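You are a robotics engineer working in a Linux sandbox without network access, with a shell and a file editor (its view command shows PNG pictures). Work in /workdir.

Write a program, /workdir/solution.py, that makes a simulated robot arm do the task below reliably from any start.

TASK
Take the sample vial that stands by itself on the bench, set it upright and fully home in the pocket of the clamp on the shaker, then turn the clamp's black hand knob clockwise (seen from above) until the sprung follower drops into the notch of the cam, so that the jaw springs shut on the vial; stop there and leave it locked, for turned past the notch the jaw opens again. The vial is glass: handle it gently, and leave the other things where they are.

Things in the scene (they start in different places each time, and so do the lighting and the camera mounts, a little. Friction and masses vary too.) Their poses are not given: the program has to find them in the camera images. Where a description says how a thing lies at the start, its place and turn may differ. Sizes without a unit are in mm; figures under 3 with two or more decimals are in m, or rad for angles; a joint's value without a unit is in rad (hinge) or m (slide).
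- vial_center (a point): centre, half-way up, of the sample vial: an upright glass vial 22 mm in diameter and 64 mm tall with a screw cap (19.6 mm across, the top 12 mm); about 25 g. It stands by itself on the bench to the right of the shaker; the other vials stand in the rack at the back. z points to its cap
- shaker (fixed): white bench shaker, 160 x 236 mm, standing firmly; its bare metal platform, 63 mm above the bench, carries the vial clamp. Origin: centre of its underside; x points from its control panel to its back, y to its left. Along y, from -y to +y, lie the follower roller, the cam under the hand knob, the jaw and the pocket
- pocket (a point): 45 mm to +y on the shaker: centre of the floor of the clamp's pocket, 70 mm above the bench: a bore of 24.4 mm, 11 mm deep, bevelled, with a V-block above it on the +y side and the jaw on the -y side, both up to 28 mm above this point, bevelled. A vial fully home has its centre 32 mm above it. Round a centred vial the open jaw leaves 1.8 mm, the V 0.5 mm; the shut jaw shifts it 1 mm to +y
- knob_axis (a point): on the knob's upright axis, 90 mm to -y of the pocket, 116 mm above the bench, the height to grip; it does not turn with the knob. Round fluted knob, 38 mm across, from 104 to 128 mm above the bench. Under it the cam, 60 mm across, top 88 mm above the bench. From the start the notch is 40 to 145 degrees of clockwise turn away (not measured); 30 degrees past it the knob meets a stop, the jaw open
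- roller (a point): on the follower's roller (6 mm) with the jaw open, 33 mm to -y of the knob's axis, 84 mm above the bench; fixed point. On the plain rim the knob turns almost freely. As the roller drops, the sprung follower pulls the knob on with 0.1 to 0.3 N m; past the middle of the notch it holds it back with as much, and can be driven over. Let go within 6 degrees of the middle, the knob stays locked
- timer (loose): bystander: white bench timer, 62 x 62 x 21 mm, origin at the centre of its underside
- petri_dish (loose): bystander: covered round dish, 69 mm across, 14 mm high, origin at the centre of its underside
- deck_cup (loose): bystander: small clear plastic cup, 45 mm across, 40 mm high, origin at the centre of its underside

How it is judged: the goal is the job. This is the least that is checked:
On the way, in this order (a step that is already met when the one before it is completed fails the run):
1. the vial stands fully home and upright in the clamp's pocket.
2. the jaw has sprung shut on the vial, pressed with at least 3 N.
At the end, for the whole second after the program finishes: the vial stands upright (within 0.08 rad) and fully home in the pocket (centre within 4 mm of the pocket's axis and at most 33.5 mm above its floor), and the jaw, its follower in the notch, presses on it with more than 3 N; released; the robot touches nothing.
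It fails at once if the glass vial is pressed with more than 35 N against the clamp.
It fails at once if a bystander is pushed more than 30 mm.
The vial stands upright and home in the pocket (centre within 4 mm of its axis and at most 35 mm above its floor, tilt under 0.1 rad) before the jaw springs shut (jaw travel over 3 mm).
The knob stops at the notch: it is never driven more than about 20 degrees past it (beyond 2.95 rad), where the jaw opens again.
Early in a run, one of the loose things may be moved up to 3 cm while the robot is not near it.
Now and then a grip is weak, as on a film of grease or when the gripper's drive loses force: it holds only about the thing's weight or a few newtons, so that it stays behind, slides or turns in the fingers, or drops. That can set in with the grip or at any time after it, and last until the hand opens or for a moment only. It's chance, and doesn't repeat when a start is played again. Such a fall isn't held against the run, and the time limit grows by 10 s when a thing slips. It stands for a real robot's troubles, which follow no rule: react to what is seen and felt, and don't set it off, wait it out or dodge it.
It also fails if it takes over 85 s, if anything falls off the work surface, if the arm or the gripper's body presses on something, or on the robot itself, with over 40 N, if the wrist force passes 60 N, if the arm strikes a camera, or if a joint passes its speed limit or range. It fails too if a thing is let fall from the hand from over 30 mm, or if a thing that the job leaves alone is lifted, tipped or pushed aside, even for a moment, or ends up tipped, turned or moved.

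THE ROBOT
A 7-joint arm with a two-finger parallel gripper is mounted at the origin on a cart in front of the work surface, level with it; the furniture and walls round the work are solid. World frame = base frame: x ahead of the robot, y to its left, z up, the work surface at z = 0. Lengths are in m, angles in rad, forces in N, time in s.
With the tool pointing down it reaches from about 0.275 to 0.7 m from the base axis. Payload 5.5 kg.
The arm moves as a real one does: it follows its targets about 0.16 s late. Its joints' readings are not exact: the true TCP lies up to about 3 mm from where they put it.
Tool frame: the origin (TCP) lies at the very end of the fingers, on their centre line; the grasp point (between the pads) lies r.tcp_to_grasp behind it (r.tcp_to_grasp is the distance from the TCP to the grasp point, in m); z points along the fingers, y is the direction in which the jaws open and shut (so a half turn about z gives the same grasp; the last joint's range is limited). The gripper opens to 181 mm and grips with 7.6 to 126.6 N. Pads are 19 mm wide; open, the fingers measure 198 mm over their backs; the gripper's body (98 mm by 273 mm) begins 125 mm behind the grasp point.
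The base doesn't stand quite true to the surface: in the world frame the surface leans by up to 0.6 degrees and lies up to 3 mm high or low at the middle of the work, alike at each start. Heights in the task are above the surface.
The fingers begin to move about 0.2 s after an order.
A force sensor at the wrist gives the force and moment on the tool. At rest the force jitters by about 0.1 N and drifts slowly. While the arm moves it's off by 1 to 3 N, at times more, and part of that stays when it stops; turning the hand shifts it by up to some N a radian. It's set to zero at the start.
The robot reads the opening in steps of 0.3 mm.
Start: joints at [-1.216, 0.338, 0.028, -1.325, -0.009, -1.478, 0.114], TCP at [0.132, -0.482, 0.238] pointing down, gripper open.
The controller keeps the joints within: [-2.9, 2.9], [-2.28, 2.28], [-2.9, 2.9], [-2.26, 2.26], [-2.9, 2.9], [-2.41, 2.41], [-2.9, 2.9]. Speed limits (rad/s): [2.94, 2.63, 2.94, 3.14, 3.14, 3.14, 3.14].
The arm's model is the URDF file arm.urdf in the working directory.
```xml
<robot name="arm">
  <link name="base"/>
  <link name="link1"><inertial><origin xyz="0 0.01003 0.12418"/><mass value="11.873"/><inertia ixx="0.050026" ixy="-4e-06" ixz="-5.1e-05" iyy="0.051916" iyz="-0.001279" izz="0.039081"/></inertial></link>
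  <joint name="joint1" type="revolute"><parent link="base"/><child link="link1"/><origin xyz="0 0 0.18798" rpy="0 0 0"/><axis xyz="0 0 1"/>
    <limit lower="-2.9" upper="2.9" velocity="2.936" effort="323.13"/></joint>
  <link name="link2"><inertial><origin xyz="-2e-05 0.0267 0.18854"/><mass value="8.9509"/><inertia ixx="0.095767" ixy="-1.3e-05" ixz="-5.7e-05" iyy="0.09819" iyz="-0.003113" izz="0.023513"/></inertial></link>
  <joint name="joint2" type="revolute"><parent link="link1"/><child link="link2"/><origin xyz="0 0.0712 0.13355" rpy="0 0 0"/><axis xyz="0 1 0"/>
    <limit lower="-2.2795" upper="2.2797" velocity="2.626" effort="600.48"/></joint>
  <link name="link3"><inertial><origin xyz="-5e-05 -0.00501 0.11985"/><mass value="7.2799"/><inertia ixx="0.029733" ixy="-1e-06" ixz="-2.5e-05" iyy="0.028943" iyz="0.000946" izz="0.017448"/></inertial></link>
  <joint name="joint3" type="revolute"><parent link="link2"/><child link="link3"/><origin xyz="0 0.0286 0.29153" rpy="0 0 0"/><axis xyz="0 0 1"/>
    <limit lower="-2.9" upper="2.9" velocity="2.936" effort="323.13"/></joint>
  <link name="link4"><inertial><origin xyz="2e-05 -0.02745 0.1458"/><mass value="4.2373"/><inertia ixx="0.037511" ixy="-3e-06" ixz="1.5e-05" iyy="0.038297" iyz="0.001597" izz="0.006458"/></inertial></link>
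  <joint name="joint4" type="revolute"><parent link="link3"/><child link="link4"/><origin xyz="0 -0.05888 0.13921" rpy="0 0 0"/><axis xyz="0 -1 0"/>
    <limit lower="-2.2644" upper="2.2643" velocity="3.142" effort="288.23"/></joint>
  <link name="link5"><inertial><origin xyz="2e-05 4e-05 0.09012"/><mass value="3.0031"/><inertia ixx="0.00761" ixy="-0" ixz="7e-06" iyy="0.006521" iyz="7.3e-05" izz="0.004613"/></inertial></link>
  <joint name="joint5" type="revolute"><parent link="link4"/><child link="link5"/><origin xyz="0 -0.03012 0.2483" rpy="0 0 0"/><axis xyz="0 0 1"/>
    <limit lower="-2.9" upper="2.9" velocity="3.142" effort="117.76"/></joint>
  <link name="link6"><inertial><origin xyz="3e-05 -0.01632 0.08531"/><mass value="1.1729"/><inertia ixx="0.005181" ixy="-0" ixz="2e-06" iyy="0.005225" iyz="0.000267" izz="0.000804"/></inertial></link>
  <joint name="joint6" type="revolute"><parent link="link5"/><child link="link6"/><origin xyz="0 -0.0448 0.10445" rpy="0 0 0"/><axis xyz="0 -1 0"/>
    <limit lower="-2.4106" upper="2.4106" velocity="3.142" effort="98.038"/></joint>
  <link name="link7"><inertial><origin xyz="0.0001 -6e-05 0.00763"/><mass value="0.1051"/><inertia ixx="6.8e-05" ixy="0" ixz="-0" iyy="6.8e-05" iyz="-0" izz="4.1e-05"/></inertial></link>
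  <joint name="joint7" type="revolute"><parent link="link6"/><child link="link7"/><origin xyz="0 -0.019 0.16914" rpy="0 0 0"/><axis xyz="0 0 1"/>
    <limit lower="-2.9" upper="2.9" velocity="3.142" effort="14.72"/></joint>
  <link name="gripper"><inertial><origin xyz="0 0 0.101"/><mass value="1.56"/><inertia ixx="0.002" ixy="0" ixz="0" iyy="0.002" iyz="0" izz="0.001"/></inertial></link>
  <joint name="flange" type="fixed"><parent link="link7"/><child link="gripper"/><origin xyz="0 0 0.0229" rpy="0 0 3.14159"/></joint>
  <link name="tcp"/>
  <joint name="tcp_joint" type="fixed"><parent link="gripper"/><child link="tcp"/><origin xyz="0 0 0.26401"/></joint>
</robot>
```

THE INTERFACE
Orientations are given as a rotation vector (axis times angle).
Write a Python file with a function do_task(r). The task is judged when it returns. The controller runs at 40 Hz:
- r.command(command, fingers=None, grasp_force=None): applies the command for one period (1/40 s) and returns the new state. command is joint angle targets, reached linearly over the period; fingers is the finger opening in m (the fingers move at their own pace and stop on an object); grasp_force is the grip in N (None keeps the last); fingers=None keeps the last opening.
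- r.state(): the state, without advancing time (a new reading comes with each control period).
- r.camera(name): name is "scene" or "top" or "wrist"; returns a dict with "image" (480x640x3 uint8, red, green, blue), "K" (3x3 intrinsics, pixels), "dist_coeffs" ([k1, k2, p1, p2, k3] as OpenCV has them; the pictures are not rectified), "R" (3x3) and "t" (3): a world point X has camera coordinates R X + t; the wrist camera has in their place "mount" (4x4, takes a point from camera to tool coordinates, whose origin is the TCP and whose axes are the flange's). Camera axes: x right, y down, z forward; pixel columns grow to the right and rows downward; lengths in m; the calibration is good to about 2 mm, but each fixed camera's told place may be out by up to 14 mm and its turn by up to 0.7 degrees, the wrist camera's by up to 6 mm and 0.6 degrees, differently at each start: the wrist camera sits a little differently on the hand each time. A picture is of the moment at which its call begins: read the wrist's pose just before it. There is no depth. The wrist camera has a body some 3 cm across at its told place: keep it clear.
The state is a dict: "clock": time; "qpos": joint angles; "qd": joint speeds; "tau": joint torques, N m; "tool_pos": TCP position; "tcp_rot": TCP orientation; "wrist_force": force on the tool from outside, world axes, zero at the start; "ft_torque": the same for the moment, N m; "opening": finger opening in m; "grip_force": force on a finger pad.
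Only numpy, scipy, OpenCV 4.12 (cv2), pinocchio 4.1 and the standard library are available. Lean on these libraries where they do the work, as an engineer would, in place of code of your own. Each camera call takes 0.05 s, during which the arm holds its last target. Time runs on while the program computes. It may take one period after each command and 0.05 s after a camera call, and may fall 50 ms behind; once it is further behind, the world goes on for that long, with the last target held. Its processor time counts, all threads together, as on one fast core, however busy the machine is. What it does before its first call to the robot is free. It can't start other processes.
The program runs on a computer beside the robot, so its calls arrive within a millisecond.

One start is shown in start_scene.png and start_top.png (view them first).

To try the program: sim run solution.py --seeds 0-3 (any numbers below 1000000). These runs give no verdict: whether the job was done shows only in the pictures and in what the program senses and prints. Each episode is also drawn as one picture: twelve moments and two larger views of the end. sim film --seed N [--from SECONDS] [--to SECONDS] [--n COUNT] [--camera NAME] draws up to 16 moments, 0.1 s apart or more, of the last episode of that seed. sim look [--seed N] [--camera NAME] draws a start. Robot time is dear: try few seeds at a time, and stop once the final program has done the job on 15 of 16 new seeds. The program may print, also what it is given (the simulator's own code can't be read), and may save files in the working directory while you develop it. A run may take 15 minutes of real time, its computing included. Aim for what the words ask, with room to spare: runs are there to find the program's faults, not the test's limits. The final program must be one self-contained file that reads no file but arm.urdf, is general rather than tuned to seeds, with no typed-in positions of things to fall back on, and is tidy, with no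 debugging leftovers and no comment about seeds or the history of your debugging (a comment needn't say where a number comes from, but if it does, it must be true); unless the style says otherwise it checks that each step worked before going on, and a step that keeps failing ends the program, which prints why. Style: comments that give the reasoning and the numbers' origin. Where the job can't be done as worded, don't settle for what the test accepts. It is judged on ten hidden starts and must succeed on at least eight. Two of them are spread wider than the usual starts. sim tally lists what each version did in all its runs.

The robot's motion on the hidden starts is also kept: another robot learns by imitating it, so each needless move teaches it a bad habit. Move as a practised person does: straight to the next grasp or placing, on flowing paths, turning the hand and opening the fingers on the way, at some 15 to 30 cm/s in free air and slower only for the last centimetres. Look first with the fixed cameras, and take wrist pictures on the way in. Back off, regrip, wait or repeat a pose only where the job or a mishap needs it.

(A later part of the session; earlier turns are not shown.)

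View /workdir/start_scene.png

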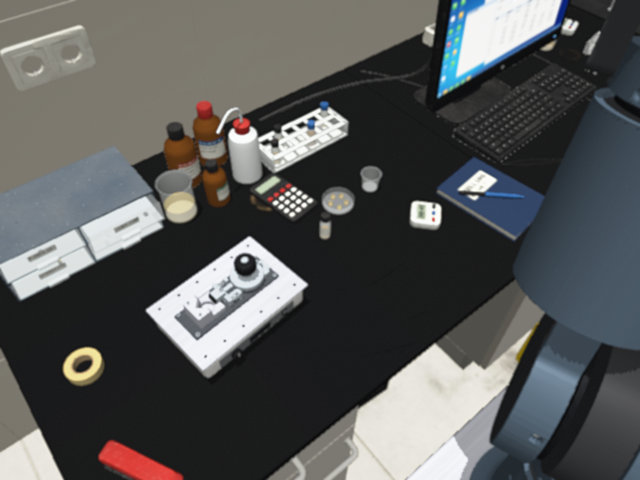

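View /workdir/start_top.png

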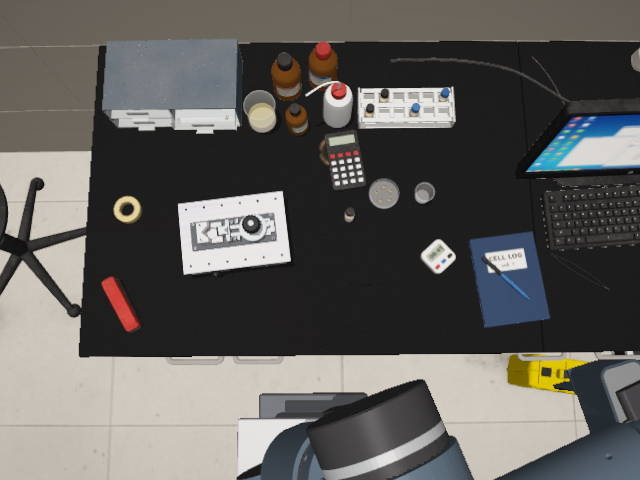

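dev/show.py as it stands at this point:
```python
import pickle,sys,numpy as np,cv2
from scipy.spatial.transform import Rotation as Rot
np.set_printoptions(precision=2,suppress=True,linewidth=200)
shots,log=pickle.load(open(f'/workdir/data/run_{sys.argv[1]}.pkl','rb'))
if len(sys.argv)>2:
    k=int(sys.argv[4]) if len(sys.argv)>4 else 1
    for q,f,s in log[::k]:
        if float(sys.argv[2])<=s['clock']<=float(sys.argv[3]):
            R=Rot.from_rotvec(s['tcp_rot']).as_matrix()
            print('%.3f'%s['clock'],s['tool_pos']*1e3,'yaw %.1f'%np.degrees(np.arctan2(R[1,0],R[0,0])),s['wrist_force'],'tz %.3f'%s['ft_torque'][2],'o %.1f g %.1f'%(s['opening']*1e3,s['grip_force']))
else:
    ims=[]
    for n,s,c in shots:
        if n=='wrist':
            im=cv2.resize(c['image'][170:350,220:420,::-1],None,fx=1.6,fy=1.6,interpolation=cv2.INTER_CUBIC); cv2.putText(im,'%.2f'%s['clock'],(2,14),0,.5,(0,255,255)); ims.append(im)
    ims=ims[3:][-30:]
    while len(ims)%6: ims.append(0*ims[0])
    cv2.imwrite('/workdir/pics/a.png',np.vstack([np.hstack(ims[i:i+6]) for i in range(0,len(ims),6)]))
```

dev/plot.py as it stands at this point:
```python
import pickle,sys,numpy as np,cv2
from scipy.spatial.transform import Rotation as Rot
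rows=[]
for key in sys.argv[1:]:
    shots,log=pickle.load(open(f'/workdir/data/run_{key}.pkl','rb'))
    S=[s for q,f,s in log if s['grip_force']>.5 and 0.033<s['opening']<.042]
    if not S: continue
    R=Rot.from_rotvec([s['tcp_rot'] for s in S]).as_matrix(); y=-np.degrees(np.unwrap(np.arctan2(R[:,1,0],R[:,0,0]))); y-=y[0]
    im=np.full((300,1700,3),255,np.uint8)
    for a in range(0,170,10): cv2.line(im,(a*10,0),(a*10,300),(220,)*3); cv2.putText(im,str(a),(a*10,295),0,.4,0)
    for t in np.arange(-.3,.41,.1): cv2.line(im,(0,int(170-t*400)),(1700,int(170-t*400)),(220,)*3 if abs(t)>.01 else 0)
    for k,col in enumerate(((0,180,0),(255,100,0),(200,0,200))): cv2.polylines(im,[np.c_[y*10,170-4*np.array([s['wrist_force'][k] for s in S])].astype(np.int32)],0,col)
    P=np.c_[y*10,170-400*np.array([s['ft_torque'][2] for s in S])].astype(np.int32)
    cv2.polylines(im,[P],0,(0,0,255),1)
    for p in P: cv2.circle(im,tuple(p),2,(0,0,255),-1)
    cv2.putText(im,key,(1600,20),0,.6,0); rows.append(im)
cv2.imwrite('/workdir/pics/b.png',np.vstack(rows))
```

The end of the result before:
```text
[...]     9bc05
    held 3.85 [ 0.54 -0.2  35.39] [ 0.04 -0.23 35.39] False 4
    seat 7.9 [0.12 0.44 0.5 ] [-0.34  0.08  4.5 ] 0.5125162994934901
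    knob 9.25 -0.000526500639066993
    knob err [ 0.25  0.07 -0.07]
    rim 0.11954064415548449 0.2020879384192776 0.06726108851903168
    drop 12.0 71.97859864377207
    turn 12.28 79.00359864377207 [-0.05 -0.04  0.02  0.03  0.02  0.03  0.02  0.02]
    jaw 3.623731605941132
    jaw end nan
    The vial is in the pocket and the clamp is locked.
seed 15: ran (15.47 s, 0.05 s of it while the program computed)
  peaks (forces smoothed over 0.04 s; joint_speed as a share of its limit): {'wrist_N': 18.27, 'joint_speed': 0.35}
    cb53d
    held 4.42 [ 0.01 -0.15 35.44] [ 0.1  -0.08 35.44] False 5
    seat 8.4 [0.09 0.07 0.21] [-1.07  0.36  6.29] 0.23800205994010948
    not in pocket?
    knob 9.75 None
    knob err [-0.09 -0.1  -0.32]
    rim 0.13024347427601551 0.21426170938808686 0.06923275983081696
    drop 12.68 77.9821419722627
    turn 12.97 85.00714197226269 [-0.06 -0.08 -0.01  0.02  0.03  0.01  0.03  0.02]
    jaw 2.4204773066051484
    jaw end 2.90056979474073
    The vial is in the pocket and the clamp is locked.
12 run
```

```bash
cd /workdir; for k in 8b7bb a1254 61b15 a102c; do echo == $k; grep -v shift data/run_$k.txt | head -28| cut -c1-130; done; python dev/show.py 8b7bb 3.3 7.5 6; python dev/show.py 61b15 7.5 8.6 3;python dev/show.py a102c 8.3 9.5 3;  python dev/plot.py 8c1f1 573fd 5a541; python dev/show.py a102c; cp pics/a.png pics/c.png;  python dev/show.py cb53d
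```

View /workdir/pics/c.png

View /workdir/pics/a.png

View /workdir/pics/b.png

```text
== 8b7bb
look 1.55 1 0 [-1.08 -1.27  3.34] [ 0.26 -0.1   0.18] [562.27 177.24   0.  ] [ 541.36 -177.28    0.02]
look 1.88 2 0 [-1.   -1.24  3.32] [ 0.24 -0.11  0.18] [562.27 177.24  -0.54] [ 541.1  -177.01   -0.83]
look 2.2 3 0 [-1.01 -1.27  3.39] [ 0.24 -0.09  0.19] [562.28 177.3   -1.55] [ 541.37 -176.41   -2.34]
look 2.52 4 0 [-1.27 -1.29  3.32] [ 0.32 -0.08  0.2 ] [562.27 177.27  -1.07] [ 541.49 -176.32   -1.62]
look 2.85 5 0 [-1.3  -1.39  3.37] [ 0.33 -0.06  0.19] [562.28 177.3   -1.47] [ 541.5  -176.19   -2.23]
held 3.6 [ 0.17 -0.27 35.44] [-0.05 -0.29 35.44] False 5
look 3.67 5 0 [-1.31 -1.39  3.37] [ 0.34 -0.06  0.19] [562.28 177.29  -1.42] [ 541.51 -176.17   -2.16]
Mishap at 3.7 s: the grip on the vial is weak.
look 5.65 1 0 [-1.3  -1.39  3.38] [ 0.34 -0.06  0.2 ] [562.28 177.29  -1.41] [ 540.81 -176.03   -2.07]
look 5.97 2 0 [-1.34 -1.38  3.39] [ 0.35 -0.06  0.2 ] [562.27 177.24  -0.02] [ 541.01 -175.51   -0.03]
look 6.3 3 0 [-1.31 -1.42  3.42] [ 0.35 -0.05  0.21] [562.27 177.24  -0.05] [ 541.04 -175.56   -0.08]
look 6.62 4 0 [-1.29 -1.42  3.42] [ 0.34 -0.05  0.21] [562.27 177.24  -0.08] [ 541.03 -175.55   -0.12]
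held 7.47 [-0.17 -0.23 35.25] [-0.34 -0.13 35.25] False 4
look 7.55 4 0 [-1.28 -1.42  3.42] [ 0.34 -0.05  0.21] [562.27 177.24  -0.06] [ 541.03 -175.54   -0.09]
look 7.88 4 0 [-1.28 -1.42  3.42] [ 0.34 -0.05  0.21] [562.27 177.24  -0.06] [ 541.03 -175.54   -0.09]
look 8.2 4 0 [-1.28 -1.42  3.42] [ 0.34 -0.05  0.21] [562.27 177.24  -0.06] [ 541.04 -175.55   -0.09]
look 8.53 4 0 [-1.28 -1.43  3.43] [ 0.34 -0.05  0.21] [562.27 177.24  -0.02] [ 541.04 -175.54   -0.03]
look 8.85 4 1 [-1.3  -1.41  3.26] [ 0.35 -0.06  0.2 ] [566.36 182.19  -0.82] [ 541.03 -175.52   -0.07]
look 9.18 4 2 [-1.34 -1.41  3.28] [ 0.36 -0.06  0.2 ] [566.24 182.77  -1.75] [ 541.03 -175.53   -0.18]
look 9.5 4 3 [-1.34 -1.57  3.42] [ 0.35 -0.02  0.19] [566.02 182.79  -2.31] [ 541.   -175.84   -1.33]
look 9.82 4 4 [-1.36 -1.45  3.41] [ 0.36 -0.05  0.18] [565.9  182.9   -2.43] [ 540.96 -175.8    -1.29]
seat 11.55 [ 0.12  0.23 -0.51] [ 0.11 -0.41  6.49] -0.5066336180874764
look 12.38 4 5 [-1.43 -1.15  3.35] [ 0.38 -0.12  0.19] [565.6  183.1   -2.32] [ 540.84 -175.79   -1.5 ]
knob 12.9 -0.00044135176043298696
knob err [ 0.33 -0.12 -0.35]
rim 0.13270309081449358 0.203644031077992 0.05718343900956002
drop 15.0 49.20668951234109
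turn 15.28 56.23168951234109 [-0.03 -0.05 -0.03  0.04  0.04  0.04  0.04  0.03]
== a1254
look 1.77 1 0 [-3.25  0.61  2.7 ] [ 0.21  0.04 -0.1 ] [549.21 211.63  -0.  ] [ 589.21 -101.09   -0.  ]
look 2.1 2 0 [-3.19  0.25  2.8 ] [ 0.2   0.11 -0.11] [549.21 211.64  -0.77] [ 589.27 -100.43   -1.11]
look 2.42 3 0 [-3.23  0.44  2.75] [ 0.22  0.07 -0.11] [549.2  211.65  -1.2 ] [589.92 -99.39  -2.21]
look 2.75 1 0 [-3.26  0.16  2.8 ] [ 0.23  0.13 -0.11] [549.21 211.63  -0.  ] [576.22 -90.52  -0.  ]
Mishap at 2.8 s: the vial is not where it was.
look 4.22 1 0 [-3.22  0.08  2.92] [ 0.21  0.15 -0.11] [549.21 211.63  -0.  ] [576.23 -90.61  -0.  ]
look 4.55 1 0 [-3.22  0.08  2.92] [ 0.21  0.15 -0.11] [549.21 211.63  -0.  ] [576.46 -90.09  -0.  ]
look 4.88 2 0 [-3.22  0.1   2.92] [ 0.21  0.15 -0.11] [549.21 211.63  -0.06] [576.32 -90.08  -0.08]
look 5.2 3 0 [-3.26  0.06  2.86] [ 0.23  0.16 -0.1 ] [549.21 211.63  -0.28] [576.33 -89.99  -0.4 ]
look 5.53 4 0 [-3.27  0.05  2.85] [ 0.23  0.16 -0.1 ] [549.21 211.63  -0.5 ] [576.29 -89.92  -0.71]
held 6.4 [ 0.1  -0.27 35.41] [-0.12 -0.26 35.41] False 4
look 6.47 4 0 [-3.26  0.04  2.85] [ 0.23  0.17 -0.1 ] [549.21 211.63  -0.29] [576.31 -89.86  -0.41]
look 6.8 4 0 [-3.26  0.04  2.85] [ 0.23  0.17 -0.1 ] [549.21 211.63  -0.3 ] [576.31 -89.86  -0.42]
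look 7.12 4 0 [-3.27  0.06  2.85] [ 0.23  0.16 -0.1 ] [549.21 211.63  -0.57] [576.29 -89.96  -0.81]
look 7.45 4 1 [-3.29  0.12  2.74] [ 0.24  0.15 -0.1 ] [549.09 204.77  -0.93] [576.29 -90.    -0.81]
look 7.78 4 2 [-3.26  0.05  2.85] [ 0.23  0.16 -0.1 ] [548.95 204.89  -1.78] [576.28 -90.14  -1.44]
look 8.1 4 3 [-3.29  0.    2.84] [ 0.23  0.17 -0.1 ] [548.84 205.35  -2.11] [576.26 -90.26  -2.18]
look 8.43 4 4 [-3.32 -0.02  2.84] [ 0.24  0.18 -0.11] [548.72 205.42  -2.34] [576.28 -90.19  -1.92]
seat 10.32 [-0.01  0.25 -0.89] [-0.63  0.36  3.58] -0.8835448341266428
look 11.15 4 5 [-3.29  0.51  2.81] [ 0.24  0.05 -0.12] [548.26 205.61  -2.26] [575.94 -90.17  -2.27]
knob 11.68 -0.00036718796707893575
knob err [ 0.32 -0.08 -0.36]
rim 0.14270286848655656 0.2212455742137327 0.06252574073834145
drop 15.25 100.83137751395981
turn 15.53 107.8563775139598 [-0.03 -0.03 -0.03  0.01  0.03  0.04  0.04  0.04]
look 15.7 4 6 [-3.39  0.05  2.79] [ 0.27  0.17 -0.1 ] [548.78 205.53  -2.17] [576.28 -90.16  -2.23]
jaw None
look 16.02 4 7 [-3.39 -0.07  2.8 ] [ 0.27  0.19 -0.11] [548.91 205.23  -2.09] [576.42 -89.9   -0.83]
== 61b15
look 1.48 1 0 [ 2.28  2.91 -3.23] [0.06 0.25 0.14] [596.08 155.96   0.  ] [ 525.58 -229.31    0.  ]
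look 1.8 2 0 [ 2.28  2.95 -3.26] [0.06 0.24 0.13] [596.08 155.96  -0.01] [ 526.44 -228.21   -0.12]
look 2.12 3 0 [ 2.15  3.69 -3.2 ] [0.09 0.1  0.17] [596.09 156.    -1.06] [ 526.98 -227.95   -1.7 ]
look 2.45 4 0 [ 2.25  3.58 -3.2 ] [0.07 0.13 0.17] [596.09 156.03  -1.56] [ 527.03 -227.82   -2.48]
look 2.77 5 0 [ 2.24  3.7  -3.18] [0.07 0.1  0.17] [596.1  156.06  -1.92] [ 527.01 -227.65   -3.04]
held 3.48 [ 0.34 -0.22 35.36] [-0.02 -0.16 35.36] False 5
look 3.55 5 0 [ 2.25  3.7  -3.18] [0.07 0.1  0.17] [596.1  156.05  -1.83] [ 527.02 -227.61   -2.91]
look 3.88 5 0 [ 2.25  3.7  -3.18] [0.07 0.1  0.17] [596.1  156.05  -1.85] [ 527.02 -227.62   -2.94]
look 4.2 5 0 [ 2.24  3.7  -3.18] [0.07 0.1  0.17] [596.1  156.06  -1.89] [ 527.01 -227.71   -2.99]
look 4.53 5 0 [ 2.25  3.7  -3.17] [0.07 0.1  0.17] [596.09 156.03  -1.59] [ 527.01 -227.7    -2.53]
look 4.85 5 1 [ 2.21  3.68 -3.2 ] [0.08 0.11 0.17] [599.25 152.88  -2.47] [ 527.04 -227.69   -2.7 ]
look 5.17 5 2 [ 2.21  3.68 -3.22] [0.08 0.11 0.17] [599.29 153.26  -2.53] [ 527.04 -227.7    -2.7 ]
look 5.5 5 3 [ 2.15  3.56 -3.18] [0.09 0.13 0.17] [599.25 153.36  -2.81] [ 527.05 -227.61   -1.85]
look 5.83 5 4 [ 2.1   3.56 -3.2 ] [0.11 0.13 0.16] [599.17 153.52  -2.93] [ 527.05 -227.57   -1.78]
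look 6.15 5 5 [ 1.9   3.73 -3.25] [0.16 0.09 0.15] [599.03 153.74  -2.92] [ 527.06 -227.4    -1.59]
seat 8.28 [-0.15  0.39 -3.43] [-0.31  0.3   1.39] -3.2388542431553144
look 9.1 5 6 [ 1.9   4.07 -3.31] [0.17 0.01 0.16] [598.74 153.87  -2.79] [ 526.98 -227.29   -1.66]
knob 9.62 -0.0005340221375055854
knob err [ 0.27  0.12 -0.27]
rim 0.12400625603754377 0.20256457034315706 0.06526547884355763
drop 12.47 75.48463430651506
turn 12.75 82.50963430651505 [-0.04 -0.02  0.04  0.03  0.03  0.03  0.04  0.04]
look 12.93 5 7 [ 1.79  3.56 -3.29] [0.19 0.14 0.15] [599.36 153.74  -2.75] [ 527.19 -227.36   -1.68]
jaw 3.1235483176800733
look 13.9 5 8 [ 2.19  3.33 -3.23] [0.09 0.2  0.15] [599.51 153.36  -2.81] [ 527.14 -227.62   -1.49]
jaw end 2.9823727606045347
The vial is in the pocket and the clamp is locked.
== a102c
look 1.48 0 0 [ 2.8  -1.59 -2.65] [ 0.29 -0.29 -0.19] [521.05 148.82   0.  ] [ 561.19 -265.85    0.  ]
look 1.8 1 0 [ 2.8  -1.59 -2.65] [ 0.29 -0.29 -0.19] [521.05 148.82  -0.  ] [ 578.56 -257.82   -0.  ]
look 2.12 1 0 [ 3.02 -0.84 -2.54] [ 0.24 -0.45 -0.17] [521.05 148.82  -0.  ] [ 578.35 -257.69   -0.  ]
look 2.45 1 0 [ 3.15 -0.64 -2.39] [ 0.2  -0.48 -0.16] [521.05 148.82   0.  ] [ 578.22 -264.36    0.  ]
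look 2.77 2 0 [ 3.24 -0.62 -2.28] [ 0.18 -0.49 -0.16] [521.04 148.89   1.4 ] [ 577.75 -264.25    2.32]
look 3.1 3 0 [ 3.3  -0.59 -2.21] [ 0.16 -0.49 -0.16] [521.03 148.9    1.65] [ 577.46 -264.32    2.73]
look 3.42 4 0 [ 3.32 -0.53 -2.17] [ 0.16 -0.5  -0.16] [521.04 148.87   1.3 ] [ 577.28 -264.25    2.15]
look 3.75 5 0 [ 3.32 -0.41 -2.18] [ 0.16 -0.53 -0.15] [521.05 148.82   0.26] [ 577.02 -264.39    0.43]
held 4.33 [-0.04 -0.11 35.5 ] [-0.19 -0.1  35.5 ] False 5
look 4.4 5 0 [ 3.32 -0.42 -2.18] [ 0.16 -0.53 -0.15] [521.05 148.82   0.19] [ 577.01 -264.4     0.32]
look 4.72 5 0 [ 3.32 -0.42 -2.18] [ 0.16 -0.53 -0.15] [521.05 148.82   0.21] [ 577.01 -264.39    0.36]
look 5.05 5 0 [ 3.32 -0.43 -2.18] [ 0.16 -0.53 -0.15] [521.04 148.84   0.9 ] [ 577.18 -264.28    1.51]
look 5.38 5 0 [ 3.35 -0.49 -2.17] [ 0.15 -0.51 -0.15] [521.04 148.83   0.59] [ 577.22 -264.46    0.98]
look 5.7 5 0 [ 3.35 -0.52 -2.17] [ 0.15 -0.5  -0.15] [521.04 148.82   0.23] [ 577.18 -264.57    0.38]
look 6.03 5 0 [ 3.36 -0.53 -2.16] [ 0.15 -0.5  -0.15] [521.05 148.82   0.09] [ 577.17 -264.61    0.16]
look 6.35 5 1 [ 3.46 -0.51 -2.76] [ 0.16 -0.51 -0.16] [540.45 153.65  -1.6 ] [ 577.13 -264.61    0.11]
look 6.67 5 2 [ 3.49 -0.55 -2.15] [ 0.12 -0.49 -0.14] [540.51 152.93  -2.6 ] [ 576.88 -265.55   -3.5 ]
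look 7.0 5 3 [ 3.85 -0.78 -2.06] [ 0.02 -0.43 -0.13] [540.72 152.34  -2.78] [ 576.84 -266.08   -4.66]
seat 9.12 [-0.17  0.26 -3.38] [-0.39 -0.23 -0.43] -3.158254900140947
look 9.97 5 4 [ 4.77  0.01 -2.  ] [-0.21 -0.63 -0.14] [539.61 151.59  -2.76] [ 576.25 -266.48   -4.73]
not in pocket?
knob 10.5 None
knob err [ 0.5  -0.06 -0.31]
rim 0.1328952467749317 0.21280320937844494 0.06621321664907802
drop 14.65 120.95357165904305
turn 14.95 127.97857165904304 [-0.07 -0.05 -0.03  0.01  0.01  0.01  0.03  0.03]
look 15.12 5 5 [ 4.72 -0.   -1.9 ] [-0.2  -0.62 -0.13] [540.07 152.38  -2.5 ] [ 576.33 -266.44   -4.72]
jaw None
3.375 [ 541.6  -176.2    33.21] yaw 74.7 [-0.58 -1.05 -0.02] tz -0.045 o 28.3 g 0.0
3.525 [ 541.77 -176.21   33.21] yaw 74.7 [-0.5  -1.05 -0.14] tz -0.031 o 20.7 g 12.0
3.825 [ 541.6  -176.14   33.22] yaw 74.7 [ 0.22 -1.29 -0.08] tz -0.034 o 21.0 g 2.3
3.975 [ 538.1  -175.42   33.91] yaw 74.7 [-1.3   0.   -1.19] tz -0.027 o 21.0 g 2.3
4.125 [ 541.92 -176.34   38.19] yaw 74.7 [-0.58 -0.95 -0.21] tz -0.035 o 21.0 g 2.3
4.275 [ 542.32 -176.45   39.85] yaw 74.7 [-0.7  -0.77 -0.11] tz -0.031 o 20.7 g 2.3
4.425 [ 542.32 -176.44   39.86] yaw 74.7 [-0.68 -0.83 -0.12] tz -0.030 o 20.7 g 2.3
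4.575 [ 543.44 -176.68   39.63] yaw 74.7 [-1.04 -1.02  0.8 ] tz -0.043 o 20.7 g 2.3
4.725 [ 543.34 -176.56   35.44] yaw 74.7 [-0.7  -0.66  0.26] tz -0.054 o 21.0 g 2.3
4.875 [ 541.18 -176.01   31.63] yaw 74.7 [-1.18 -0.37 -0.13] tz -0.039 o 21.0 g 2.3
5.025 [ 541.19 -176.     31.12] yaw 74.7 [-1.09 -0.57  0.46] tz -0.046 o 21.0 g 2.3
5.175 [ 540.56 -175.85   30.77] yaw 74.7 [-0.99 -0.85 -0.1 ] tz -0.043 o 36.5 g 0.0
5.325 [ 540.49 -175.84   30.74] yaw 74.7 [-1.19 -0.83 -0.54] tz -0.049 o 39.8 g 0.0
5.475 [ 535.58 -174.92   36.95] yaw 74.7 [-1.75 -0.86 -1.77] tz -0.048 o 40.1 g 0.0
5.675 [ 544.33 -177.53   69.95] yaw 74.7 [-0.12 -0.66  2.58] tz -0.045 o 40.1 g 0.0
5.825 [ 541.08 -176.61   76.25] yaw 74.8 [-1.64 -1.44  0.21] tz -0.047 o 40.1 g 0.0
6.025 [ 541.14 -175.85   77.  ] yaw 74.7 [-0.7  -0.69 -0.16] tz -0.027 o 40.1 g 0.0
6.175 [ 541.48 -175.92   77.23] yaw 74.7 [-0.61 -0.3  -0.04] tz -0.024 o 40.1 g 0.0
6.375 [ 542.98 -176.24   76.42] yaw 74.7 [-0.95 -0.48  0.82] tz -0.041 o 40.1 g 0.0
6.525 [ 541.81 -175.78   66.59] yaw 74.8 [-1.64 -0.82 -0.34] tz -0.054 o 40.1 g 0.0
6.725 [ 540.94 -175.28   52.03] yaw 74.7 [-0.35 -0.1   0.19] tz -0.013 o 40.1 g 0.0
6.875 [ 541.2  -175.13   43.05] yaw 74.7 [-0.65 -0.88  0.15] tz -0.049 o 40.1 g 0.0
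7.025 [ 540.69 -174.88   36.66] yaw 74.7 [-1.3  -0.6  -0.02] tz -0.041 o 40.1 g 0.0
7.175 [ 541.34 -174.79   35.25] yaw 74.7 [-1.06 -0.44  0.33] tz -0.048 o 38.6 g 0.0
7.325 [ 541.24 -175.27   35.14] yaw 74.7 [-1.14 -0.63  0.34] tz -0.039 o 21.6 g 0.0
7.550 [605.86 197.63 101.18] yaw 81.0 [-0.04 -0.38  0.17] tz -0.016 o 20.7 g 12.0
7.625 [605.81 197.61 100.71] yaw 81.0 [-0.13 -0.29  0.01] tz -0.009 o 20.7 g 12.0
7.700 [605.77 197.6  100.28] yaw 81.0 [-0.1  -0.47  1.27] tz -0.001 o 20.7 g 12.0
7.775 [605.81 197.63  99.92] yaw 81.0 [ 0.18 -0.42  1.4 ] tz -0.005 o 20.7 g 12.0
7.850 [605.8  197.63  99.55] yaw 81.0 [ 0.03 -0.32  1.14] tz 0.000 o 20.7 g 12.0
7.925 [605.78 197.63  99.15] yaw 81.0 [-0.09 -0.51  1.27] tz -0.003 o 20.7 g 12.0
8.000 [605.76 197.63  98.74] yaw 81.0 [-0.11 -0.51  1.22] tz 0.004 o 20.7 g 12.0
8.075 [605.75 197.64  98.35] yaw 81.0 [ 0.03 -0.32  1.33] tz -0.010 o 20.7 g 12.0
8.150 [605.75 197.64  97.96] yaw 81.0 [0.03 0.03 1.31] tz 0.005 o 20.7 g 12.0
8.225 [605.75 197.64  97.6 ] yaw 81.0 [-0.08 -0.16  1.26] tz -0.001 o 20.7 g 12.0
8.350 [605.69 197.63  97.38] yaw 81.0 [ 0.39 -0.24  1.49] tz 0.007 o 21.0 g 12.0
8.425 [605.7  197.63  97.38] yaw 81.0 [ 0.41 -0.11  1.47] tz 0.012 o 21.0 g 12.0
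8.500 [605.68 197.62  97.37] yaw 81.0 [ 0.22 -0.3   0.05] tz 0.002 o 22.5 g 0.0
8.575 [605.68 197.63  97.37] yaw 81.0 [ 0.22 -0.14  0.31] tz -0.006 o 34.4 g 0.0
8.300 [555.42 196.44 108.99] yaw 71.3 [ 0.47 -0.58  0.19] tz -0.003 o 20.4 g 12.0
8.375 [555.54 196.51 108.63] yaw 71.3 [ 0.25 -0.7   0.05] tz 0.012 o 20.4 g 12.0
8.450 [555.61 196.55 108.31] yaw 71.3 [ 0.2  -0.56  0.2 ] tz -0.003 o 20.4 g 12.0
8.525 [555.56 196.53 107.85] yaw 71.3 [ 0.4  -0.38 -0.08] tz 0.012 o 20.4 g 12.0
8.600 [555.47 196.5  107.31] yaw 71.3 [ 0.26 -0.42 -0.11] tz 0.008 o 20.4 g 12.0
8.675 [555.42 196.48 106.82] yaw 71.3 [ 0.24 -0.25 -0.1 ] tz -0.004 o 20.4 g 12.0
8.750 [555.43 196.5  106.46] yaw 71.3 [ 0.06 -0.23 -0.08] tz 0.009 o 20.4 g 12.0
8.825 [555.47 196.52 106.17] yaw 71.3 [ 0.21 -0.34  0.08] tz 0.005 o 20.4 g 12.0
8.900 [555.48 196.53 105.84] yaw 71.3 [ 0.24 -0.3   0.05] tz 0.009 o 20.4 g 12.0
8.975 [555.6  196.25 105.48] yaw 71.3 [-0.09 -0.29  0.05] tz 0.002 o 20.4 g 12.0
9.050 [555.61 196.14 105.06] yaw 71.3 [-0.2   0.05  0.15] tz -0.002 o 20.4 g 12.0
9.175 [555.55 196.12 104.68] yaw 71.3 [-0.11 -0.11  0.28] tz 0.001 o 20.4 g 12.0
9.250 [555.54 196.12 104.67] yaw 71.3 [-0.07 -0.16  0.18] tz 0.001 o 20.4 g 12.0
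9.325 [555.54 196.12 104.67] yaw 71.3 [-0.01 -0.15  0.27] tz 0.003 o 20.4 g 12.0
9.400 [555.54 196.12 104.67] yaw 71.3 [0.   0.02 0.43] tz 0.004 o 29.2 g 0.0
9.475 [555.54 196.12 104.67] yaw 71.3 [-0.11 -0.04  0.31] tz 0.004 o 44.1 g 0.0
```

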